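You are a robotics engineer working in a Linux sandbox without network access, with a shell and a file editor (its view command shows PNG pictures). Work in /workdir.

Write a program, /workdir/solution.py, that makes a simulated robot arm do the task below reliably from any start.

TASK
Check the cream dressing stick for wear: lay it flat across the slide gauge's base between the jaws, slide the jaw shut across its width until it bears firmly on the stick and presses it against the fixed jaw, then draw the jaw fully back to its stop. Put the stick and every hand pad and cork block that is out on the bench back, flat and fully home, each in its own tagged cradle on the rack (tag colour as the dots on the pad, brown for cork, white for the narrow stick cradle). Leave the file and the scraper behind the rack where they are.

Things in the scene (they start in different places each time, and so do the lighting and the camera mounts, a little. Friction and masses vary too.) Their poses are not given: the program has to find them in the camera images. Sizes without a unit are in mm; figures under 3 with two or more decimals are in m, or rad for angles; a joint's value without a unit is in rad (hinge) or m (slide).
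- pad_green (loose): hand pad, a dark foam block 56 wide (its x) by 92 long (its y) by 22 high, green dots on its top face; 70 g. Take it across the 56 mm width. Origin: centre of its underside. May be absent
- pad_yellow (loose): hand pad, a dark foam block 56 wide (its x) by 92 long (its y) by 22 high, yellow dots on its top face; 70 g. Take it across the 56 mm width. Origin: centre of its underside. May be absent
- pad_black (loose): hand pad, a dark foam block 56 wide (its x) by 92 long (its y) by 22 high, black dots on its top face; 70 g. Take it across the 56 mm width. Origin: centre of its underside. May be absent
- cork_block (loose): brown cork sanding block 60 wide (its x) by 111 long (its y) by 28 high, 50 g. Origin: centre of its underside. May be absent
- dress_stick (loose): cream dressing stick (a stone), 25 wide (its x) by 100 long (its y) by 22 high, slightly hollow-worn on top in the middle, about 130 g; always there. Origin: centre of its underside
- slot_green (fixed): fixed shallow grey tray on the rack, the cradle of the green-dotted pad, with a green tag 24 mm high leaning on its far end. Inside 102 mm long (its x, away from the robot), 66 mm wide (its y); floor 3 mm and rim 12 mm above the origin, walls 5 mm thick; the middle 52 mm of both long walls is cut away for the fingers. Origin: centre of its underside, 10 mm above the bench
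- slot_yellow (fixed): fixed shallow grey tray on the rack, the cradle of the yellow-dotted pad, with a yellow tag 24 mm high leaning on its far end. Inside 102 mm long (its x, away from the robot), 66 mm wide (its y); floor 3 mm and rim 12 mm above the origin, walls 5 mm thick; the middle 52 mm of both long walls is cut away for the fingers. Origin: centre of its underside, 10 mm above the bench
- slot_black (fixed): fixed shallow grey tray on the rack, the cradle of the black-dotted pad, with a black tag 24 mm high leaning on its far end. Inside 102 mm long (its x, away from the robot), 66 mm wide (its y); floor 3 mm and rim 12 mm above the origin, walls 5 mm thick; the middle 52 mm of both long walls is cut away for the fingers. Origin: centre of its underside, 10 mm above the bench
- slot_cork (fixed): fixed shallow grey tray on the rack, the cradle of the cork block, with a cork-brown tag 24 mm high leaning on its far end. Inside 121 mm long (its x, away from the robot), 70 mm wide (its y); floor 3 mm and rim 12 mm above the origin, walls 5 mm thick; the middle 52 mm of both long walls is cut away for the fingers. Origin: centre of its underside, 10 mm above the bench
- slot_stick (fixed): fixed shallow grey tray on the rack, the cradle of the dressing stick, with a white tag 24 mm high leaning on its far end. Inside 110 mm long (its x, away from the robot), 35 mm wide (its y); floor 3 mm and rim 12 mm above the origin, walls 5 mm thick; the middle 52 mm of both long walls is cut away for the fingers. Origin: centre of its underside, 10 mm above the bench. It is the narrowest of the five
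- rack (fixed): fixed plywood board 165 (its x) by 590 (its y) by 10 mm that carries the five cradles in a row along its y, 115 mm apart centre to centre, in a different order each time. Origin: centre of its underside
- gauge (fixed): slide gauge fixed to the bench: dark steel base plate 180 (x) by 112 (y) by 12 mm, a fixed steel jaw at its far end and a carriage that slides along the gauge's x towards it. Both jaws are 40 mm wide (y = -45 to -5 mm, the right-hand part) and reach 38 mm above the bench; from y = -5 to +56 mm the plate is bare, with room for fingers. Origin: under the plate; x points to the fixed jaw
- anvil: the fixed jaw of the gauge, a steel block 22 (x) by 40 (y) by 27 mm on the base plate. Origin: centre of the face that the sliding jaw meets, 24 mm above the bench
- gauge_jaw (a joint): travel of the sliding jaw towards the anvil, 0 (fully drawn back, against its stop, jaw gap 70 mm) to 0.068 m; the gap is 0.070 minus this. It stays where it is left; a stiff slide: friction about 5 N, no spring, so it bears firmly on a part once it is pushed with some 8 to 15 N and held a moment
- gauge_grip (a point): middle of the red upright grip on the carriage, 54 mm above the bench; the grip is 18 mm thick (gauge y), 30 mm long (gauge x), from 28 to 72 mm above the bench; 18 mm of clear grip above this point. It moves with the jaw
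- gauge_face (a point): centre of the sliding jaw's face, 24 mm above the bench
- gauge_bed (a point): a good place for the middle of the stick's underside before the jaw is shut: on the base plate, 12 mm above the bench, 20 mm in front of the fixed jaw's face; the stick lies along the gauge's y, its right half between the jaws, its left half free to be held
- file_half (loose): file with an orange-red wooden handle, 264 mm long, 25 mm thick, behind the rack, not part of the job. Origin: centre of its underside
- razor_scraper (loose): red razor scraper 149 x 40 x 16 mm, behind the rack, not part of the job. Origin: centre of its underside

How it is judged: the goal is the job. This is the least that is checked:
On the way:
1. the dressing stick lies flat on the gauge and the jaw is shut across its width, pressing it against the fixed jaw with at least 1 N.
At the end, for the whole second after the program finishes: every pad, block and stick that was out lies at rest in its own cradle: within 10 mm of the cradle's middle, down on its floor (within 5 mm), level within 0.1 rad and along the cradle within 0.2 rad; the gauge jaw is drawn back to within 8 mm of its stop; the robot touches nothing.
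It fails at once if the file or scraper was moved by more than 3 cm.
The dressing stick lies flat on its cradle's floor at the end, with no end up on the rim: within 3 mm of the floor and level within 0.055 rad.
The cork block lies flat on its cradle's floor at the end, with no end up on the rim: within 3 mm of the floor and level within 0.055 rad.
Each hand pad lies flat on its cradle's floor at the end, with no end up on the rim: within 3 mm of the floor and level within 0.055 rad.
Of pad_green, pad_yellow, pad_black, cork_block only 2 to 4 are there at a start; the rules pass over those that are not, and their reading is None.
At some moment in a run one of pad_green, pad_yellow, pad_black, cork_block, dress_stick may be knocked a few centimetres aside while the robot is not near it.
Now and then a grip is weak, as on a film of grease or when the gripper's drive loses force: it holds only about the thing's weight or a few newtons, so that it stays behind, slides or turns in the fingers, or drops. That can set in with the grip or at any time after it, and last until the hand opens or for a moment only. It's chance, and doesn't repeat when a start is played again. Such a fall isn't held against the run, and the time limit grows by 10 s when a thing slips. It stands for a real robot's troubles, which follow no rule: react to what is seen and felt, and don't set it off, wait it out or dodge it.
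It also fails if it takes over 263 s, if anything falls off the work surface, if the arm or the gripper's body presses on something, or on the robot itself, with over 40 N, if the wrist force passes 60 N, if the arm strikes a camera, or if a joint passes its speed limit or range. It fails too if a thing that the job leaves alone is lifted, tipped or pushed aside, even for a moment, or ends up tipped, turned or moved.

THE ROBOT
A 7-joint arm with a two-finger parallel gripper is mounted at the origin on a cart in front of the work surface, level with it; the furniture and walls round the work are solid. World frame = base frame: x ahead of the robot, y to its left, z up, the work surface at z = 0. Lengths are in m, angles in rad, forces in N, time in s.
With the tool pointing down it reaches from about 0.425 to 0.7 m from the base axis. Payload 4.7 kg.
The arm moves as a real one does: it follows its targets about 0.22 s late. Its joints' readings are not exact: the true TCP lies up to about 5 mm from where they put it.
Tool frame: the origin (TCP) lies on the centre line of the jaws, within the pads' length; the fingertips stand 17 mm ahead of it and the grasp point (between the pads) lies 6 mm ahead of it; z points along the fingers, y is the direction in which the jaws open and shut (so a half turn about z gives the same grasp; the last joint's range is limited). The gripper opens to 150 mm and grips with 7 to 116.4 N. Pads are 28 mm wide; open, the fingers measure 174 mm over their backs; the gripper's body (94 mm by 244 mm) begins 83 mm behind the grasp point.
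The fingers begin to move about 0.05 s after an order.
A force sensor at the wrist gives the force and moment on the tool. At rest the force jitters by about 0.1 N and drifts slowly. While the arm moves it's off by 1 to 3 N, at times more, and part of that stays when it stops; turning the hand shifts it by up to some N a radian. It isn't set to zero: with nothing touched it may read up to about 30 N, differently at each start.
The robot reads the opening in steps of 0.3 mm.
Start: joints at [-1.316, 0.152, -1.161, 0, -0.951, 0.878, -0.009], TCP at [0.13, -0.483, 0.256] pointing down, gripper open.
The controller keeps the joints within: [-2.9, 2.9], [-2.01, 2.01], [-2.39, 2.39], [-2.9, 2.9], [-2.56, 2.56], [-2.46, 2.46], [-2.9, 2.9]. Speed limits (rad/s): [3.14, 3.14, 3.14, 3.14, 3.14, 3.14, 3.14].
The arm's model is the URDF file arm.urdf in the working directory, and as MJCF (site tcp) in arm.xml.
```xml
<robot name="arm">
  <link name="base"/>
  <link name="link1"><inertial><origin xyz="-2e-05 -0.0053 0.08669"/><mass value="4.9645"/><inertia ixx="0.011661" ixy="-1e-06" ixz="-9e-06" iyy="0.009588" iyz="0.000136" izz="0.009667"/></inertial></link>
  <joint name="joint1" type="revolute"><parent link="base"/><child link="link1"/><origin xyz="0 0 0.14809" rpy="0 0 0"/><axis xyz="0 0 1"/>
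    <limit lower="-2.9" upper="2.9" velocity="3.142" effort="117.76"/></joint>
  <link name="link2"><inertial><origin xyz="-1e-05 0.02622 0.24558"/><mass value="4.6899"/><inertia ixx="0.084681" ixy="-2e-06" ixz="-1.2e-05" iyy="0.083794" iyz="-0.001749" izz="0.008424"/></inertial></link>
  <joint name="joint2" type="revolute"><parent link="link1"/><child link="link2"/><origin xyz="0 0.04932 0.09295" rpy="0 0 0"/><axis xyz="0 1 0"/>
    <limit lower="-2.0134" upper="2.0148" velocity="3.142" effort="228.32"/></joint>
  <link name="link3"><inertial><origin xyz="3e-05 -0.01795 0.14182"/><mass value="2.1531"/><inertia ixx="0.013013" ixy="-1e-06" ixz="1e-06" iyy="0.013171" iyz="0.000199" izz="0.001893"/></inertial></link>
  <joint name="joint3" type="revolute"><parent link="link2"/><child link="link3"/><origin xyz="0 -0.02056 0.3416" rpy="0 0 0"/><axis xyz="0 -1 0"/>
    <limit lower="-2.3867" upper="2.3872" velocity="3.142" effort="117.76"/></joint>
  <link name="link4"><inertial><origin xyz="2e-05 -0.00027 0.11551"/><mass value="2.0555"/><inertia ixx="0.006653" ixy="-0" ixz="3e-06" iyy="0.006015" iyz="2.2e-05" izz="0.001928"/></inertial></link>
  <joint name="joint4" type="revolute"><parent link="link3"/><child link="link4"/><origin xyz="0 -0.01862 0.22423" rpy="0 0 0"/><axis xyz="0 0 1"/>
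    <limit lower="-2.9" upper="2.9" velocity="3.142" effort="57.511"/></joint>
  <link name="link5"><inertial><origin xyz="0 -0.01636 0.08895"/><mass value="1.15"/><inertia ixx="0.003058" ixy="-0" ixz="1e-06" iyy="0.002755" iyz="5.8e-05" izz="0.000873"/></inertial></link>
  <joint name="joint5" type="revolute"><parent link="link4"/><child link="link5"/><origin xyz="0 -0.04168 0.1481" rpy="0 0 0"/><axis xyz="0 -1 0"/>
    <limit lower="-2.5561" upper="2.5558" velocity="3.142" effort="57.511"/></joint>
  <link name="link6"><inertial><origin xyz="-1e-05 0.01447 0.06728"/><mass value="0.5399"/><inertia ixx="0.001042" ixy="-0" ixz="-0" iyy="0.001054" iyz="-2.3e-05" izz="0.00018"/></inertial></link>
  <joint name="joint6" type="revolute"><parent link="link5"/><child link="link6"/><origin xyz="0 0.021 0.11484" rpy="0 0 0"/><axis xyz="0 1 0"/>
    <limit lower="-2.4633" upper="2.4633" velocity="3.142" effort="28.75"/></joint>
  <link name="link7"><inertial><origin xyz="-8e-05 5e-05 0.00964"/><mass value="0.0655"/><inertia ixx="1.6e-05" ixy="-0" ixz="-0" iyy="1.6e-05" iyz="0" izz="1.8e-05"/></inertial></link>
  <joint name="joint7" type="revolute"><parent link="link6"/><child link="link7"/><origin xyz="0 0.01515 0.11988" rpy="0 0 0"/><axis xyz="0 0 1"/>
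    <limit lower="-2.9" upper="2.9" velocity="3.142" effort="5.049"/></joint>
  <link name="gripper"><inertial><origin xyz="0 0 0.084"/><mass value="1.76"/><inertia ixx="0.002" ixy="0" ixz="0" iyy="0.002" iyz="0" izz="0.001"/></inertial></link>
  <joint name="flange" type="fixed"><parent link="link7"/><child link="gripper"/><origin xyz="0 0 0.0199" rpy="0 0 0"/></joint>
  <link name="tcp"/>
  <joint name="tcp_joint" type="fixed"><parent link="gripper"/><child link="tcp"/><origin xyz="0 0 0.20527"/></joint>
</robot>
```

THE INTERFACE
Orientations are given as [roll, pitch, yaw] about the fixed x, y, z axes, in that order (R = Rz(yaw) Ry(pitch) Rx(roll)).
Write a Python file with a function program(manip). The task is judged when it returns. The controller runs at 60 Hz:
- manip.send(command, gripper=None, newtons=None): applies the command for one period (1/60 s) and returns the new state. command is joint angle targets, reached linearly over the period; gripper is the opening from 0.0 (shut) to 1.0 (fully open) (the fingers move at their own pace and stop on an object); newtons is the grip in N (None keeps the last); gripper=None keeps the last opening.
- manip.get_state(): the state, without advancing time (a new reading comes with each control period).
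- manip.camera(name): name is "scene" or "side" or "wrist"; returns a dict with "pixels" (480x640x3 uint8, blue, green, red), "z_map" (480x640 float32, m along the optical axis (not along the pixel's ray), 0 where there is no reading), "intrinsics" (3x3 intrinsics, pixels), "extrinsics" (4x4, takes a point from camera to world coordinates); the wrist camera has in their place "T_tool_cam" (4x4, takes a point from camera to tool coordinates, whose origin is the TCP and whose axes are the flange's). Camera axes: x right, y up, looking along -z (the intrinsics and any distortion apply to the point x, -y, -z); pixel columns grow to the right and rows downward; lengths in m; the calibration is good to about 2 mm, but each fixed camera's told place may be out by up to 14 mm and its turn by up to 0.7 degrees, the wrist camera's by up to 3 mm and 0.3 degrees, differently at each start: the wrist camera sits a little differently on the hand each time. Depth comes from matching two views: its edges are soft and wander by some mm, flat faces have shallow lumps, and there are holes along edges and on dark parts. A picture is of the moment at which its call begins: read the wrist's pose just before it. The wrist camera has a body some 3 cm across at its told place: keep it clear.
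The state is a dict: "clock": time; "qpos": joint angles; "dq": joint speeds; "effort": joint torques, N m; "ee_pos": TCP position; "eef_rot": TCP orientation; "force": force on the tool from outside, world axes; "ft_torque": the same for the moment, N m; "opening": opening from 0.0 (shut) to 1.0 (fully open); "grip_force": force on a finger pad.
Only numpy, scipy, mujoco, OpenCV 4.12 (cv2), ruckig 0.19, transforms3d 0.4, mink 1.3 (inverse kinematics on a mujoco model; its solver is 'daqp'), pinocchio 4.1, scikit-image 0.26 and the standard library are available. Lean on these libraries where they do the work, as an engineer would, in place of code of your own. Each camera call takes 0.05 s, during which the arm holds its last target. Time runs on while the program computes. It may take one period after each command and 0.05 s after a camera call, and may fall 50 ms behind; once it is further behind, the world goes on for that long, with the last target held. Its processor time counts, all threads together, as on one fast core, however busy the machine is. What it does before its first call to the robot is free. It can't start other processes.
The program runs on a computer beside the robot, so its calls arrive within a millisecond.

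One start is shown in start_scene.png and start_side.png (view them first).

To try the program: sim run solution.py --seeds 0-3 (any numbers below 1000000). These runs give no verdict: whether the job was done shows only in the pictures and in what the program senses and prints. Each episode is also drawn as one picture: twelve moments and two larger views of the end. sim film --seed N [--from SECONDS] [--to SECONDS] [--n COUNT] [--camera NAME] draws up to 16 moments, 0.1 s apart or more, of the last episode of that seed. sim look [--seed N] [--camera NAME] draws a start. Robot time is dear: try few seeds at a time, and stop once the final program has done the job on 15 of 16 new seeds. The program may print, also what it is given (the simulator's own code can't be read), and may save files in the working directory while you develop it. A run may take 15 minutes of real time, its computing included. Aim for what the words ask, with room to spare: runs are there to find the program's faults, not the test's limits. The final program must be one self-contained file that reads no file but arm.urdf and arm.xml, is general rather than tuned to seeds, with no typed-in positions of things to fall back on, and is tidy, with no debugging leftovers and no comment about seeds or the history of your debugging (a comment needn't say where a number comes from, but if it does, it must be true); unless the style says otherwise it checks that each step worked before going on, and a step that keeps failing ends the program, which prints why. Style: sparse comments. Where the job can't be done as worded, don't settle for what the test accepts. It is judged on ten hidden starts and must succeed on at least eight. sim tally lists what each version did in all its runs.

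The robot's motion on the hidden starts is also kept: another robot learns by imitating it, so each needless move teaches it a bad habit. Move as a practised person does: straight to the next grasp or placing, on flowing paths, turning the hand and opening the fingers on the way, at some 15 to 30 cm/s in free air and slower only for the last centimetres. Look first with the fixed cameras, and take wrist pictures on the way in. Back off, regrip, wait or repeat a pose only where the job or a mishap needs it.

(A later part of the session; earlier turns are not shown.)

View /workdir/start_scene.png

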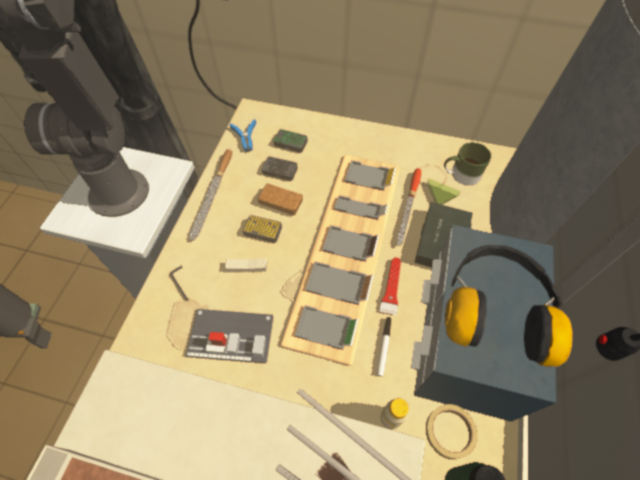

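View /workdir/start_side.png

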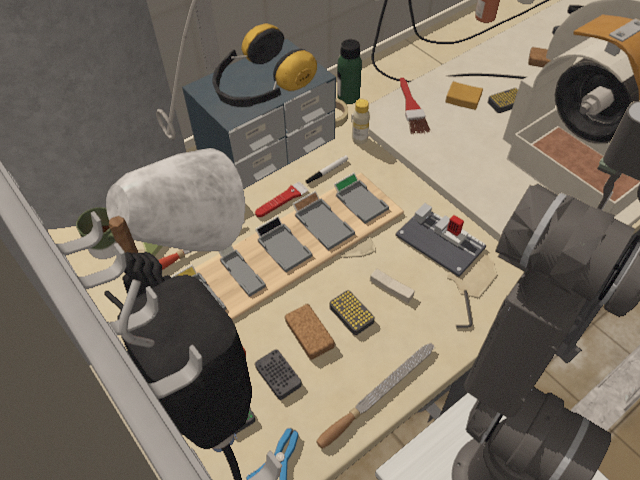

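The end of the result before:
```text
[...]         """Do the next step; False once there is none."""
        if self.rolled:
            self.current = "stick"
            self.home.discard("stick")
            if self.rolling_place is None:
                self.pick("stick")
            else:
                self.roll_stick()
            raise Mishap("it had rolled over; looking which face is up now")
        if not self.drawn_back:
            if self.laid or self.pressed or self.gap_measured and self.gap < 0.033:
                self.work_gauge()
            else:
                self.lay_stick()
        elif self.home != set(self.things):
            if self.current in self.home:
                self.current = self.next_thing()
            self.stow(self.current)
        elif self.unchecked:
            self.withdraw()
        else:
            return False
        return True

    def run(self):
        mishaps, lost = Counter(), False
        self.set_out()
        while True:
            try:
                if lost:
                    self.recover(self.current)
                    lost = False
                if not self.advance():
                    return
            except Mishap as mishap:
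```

```bash
cd /workdir && for s in 700 703 708; do sim film --seed $s --from 5 --to 10.25 --n 8 --camera wrist; done | awk '{print $2}' > /tmp/f.txt; python3 -c "
import cv2,numpy as np
ims=[cv2.imread(l.strip()) for l in open('/tmp/f.txt')]
cv2.imwrite('data/w.png',np.vstack(ims))"; md5sum solution.py; grep -n -i "seed\|open(\"\|debug\|^import\|^from" solution.py
```

View /workdir/data/w.png

```text
31221f50d2b7fd848204d79d11749f74  solution.py
5:from collections import Counter
6:from dataclasses import dataclass
7:from functools import lru_cache
8:from itertools import permutations
10:import cv2
11:import mink
12:import mujoco
13:import numpy as np
14:from ruckig import InputParameter, OutputParameter, Ruckig, Synchronization
15:from scipy.optimize import linear_sum_assignment
16:from scipy.signal import fftconvolve
17:from scipy.spatial import cKDTree
18:from scipy.spatial.transform import Rotation
19:from transforms3d.euler import euler2mat
```

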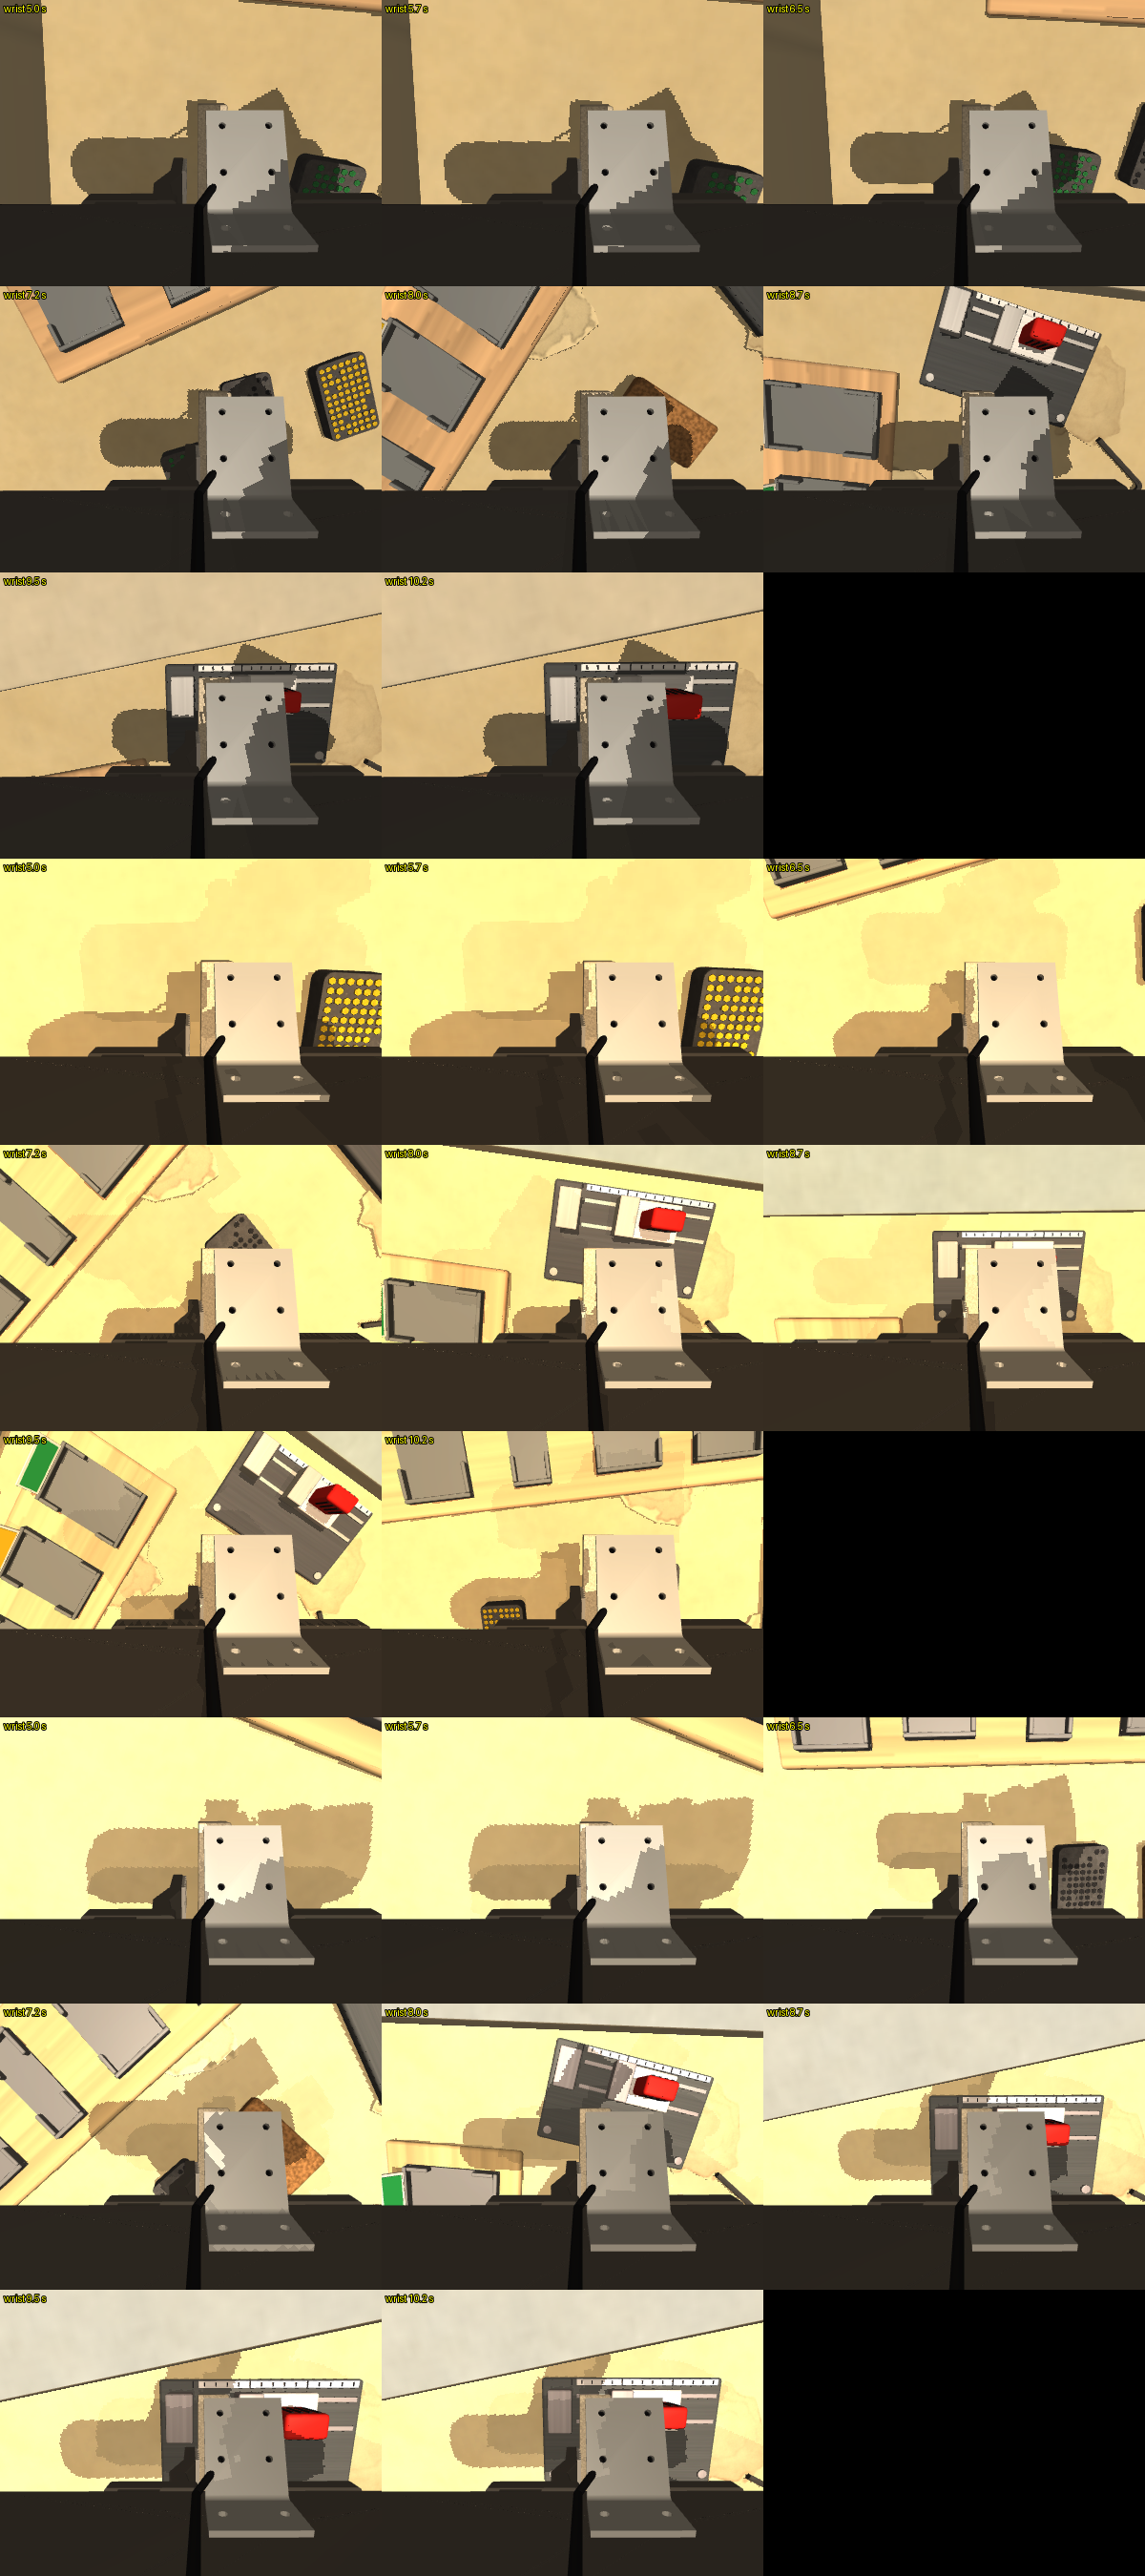

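```bash
cd /workdir && (sim film --seed 700 --from 10.1 --to 10.7 --n 3 --camera wrist; sim film --seed 708 --from 9.1 --to 9.7 --n 3 --camera wrist; sim film --seed 708 --from 20.6 --to 22.2 --n 3 --camera wrist) | awk '{print $2}' > /tmp/f.txt; python3 -c "
import cv2,numpy as np
ims=[cv2.imread(l.strip()) for l in open('/tmp/f.txt')]
print([i.shape for i in ims])
im=np.vstack(ims); cv2.imwrite('data/w.png',cv2.resize(im,None,fx=1.5,fy=1.5))"; grep -n "def descend" -A32 solution.py
```

View /workdir/data/w.png

```text
[(900, 1200, 3), (900, 1200, 3), (900, 1200, 3)]
677:    def descend(self, hover, z, feel=False):
678-        """Go down to z, slowly from hover; with feel, on until contact. True if it touched."""
679-        legs = [(hover, 0.2, -CREEP)] if self.lift.now[0] > hover + 0.006 else []
680-        if feel:
681-            legs += [(z + 0.0015, CREEP, -TOUCH), (z - 0.006, TOUCH, 0.0)]
682-        else:
683-            legs += [(z, 1.4 * CREEP, 0.0)]
684-        for leg in legs:
685-            self.aim_z(*leg)
686-            for _ in self.ticks(6):
687-                limit = 3.5 if self.z < hover else 7.0
688-                if self.state["force"][2] - self.rest_force[2] > limit:
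689-                    self.lift.reset([self.z + 0.0003])
690-                    return True
691-                if self.lift.left < DT and (leg[2] or self.z < leg[0] + 0.002):
692-                    break
693-        return False
694-
695-    def close(self):
696-        self.fingers = 0.0
697-        return self.until(lambda: self.firm, 0.7) and all(self.firm for _ in self.ticks(0.07))
698-
699-    def open(self, width):
700-        self.fingers, self.held = width, None
701-        if not self.until(lambda: self.opening > width - 0.004, 2):
702-            raise Mishap("the fingers did not open")
703-
704-
705-# ---------------------------------------------------------------- the job
706-
707-@dataclass
708-class Grasp:
709-    pose: np.ndarray
```

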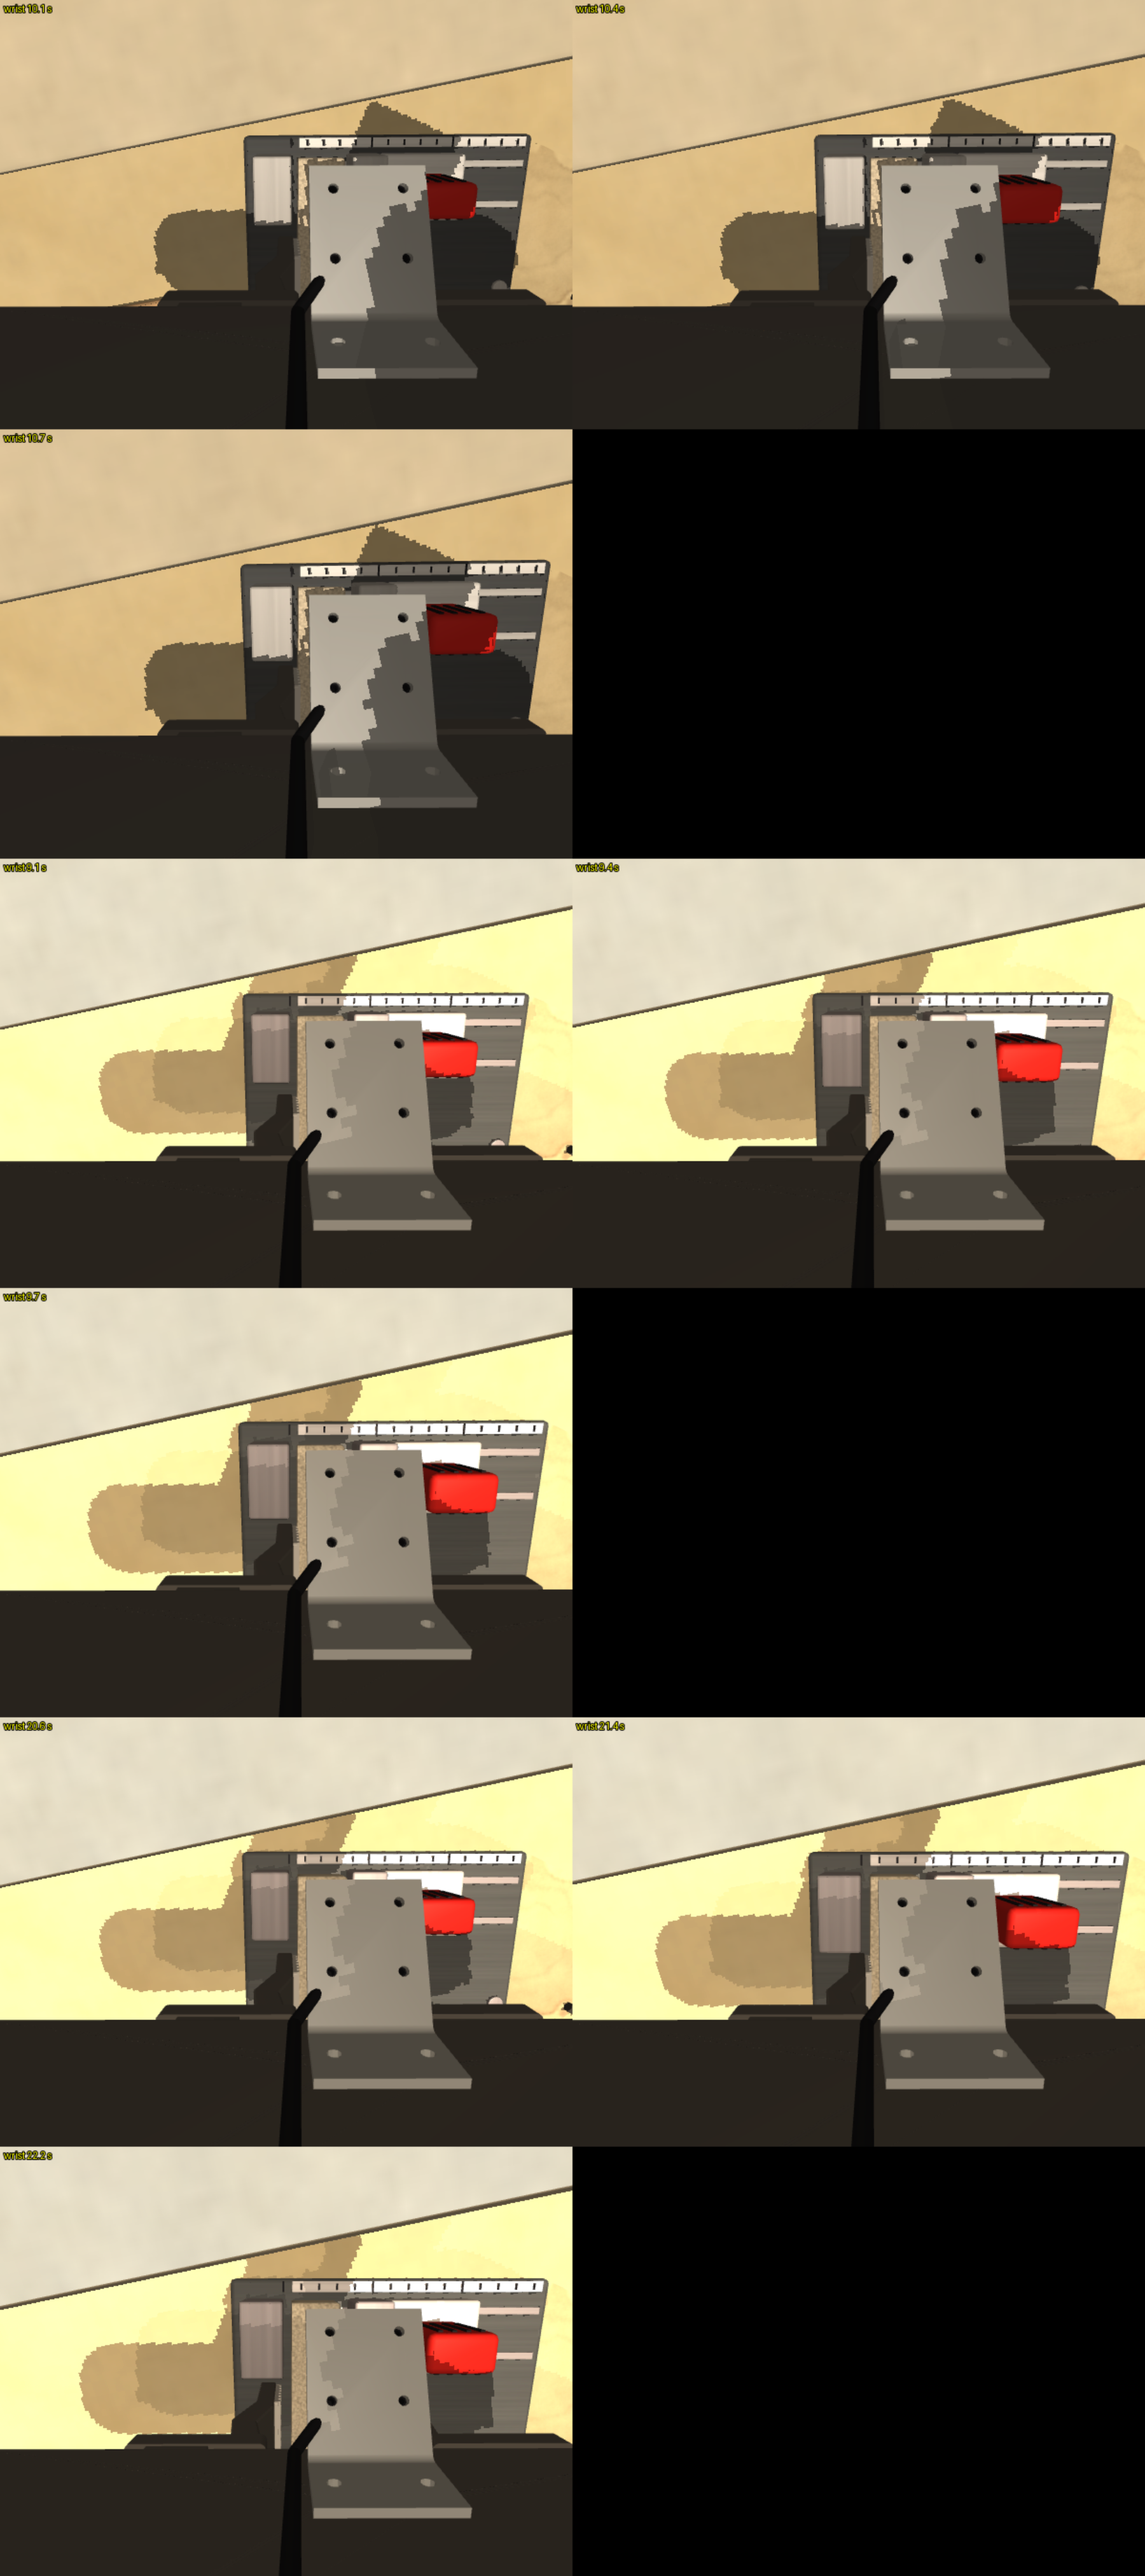

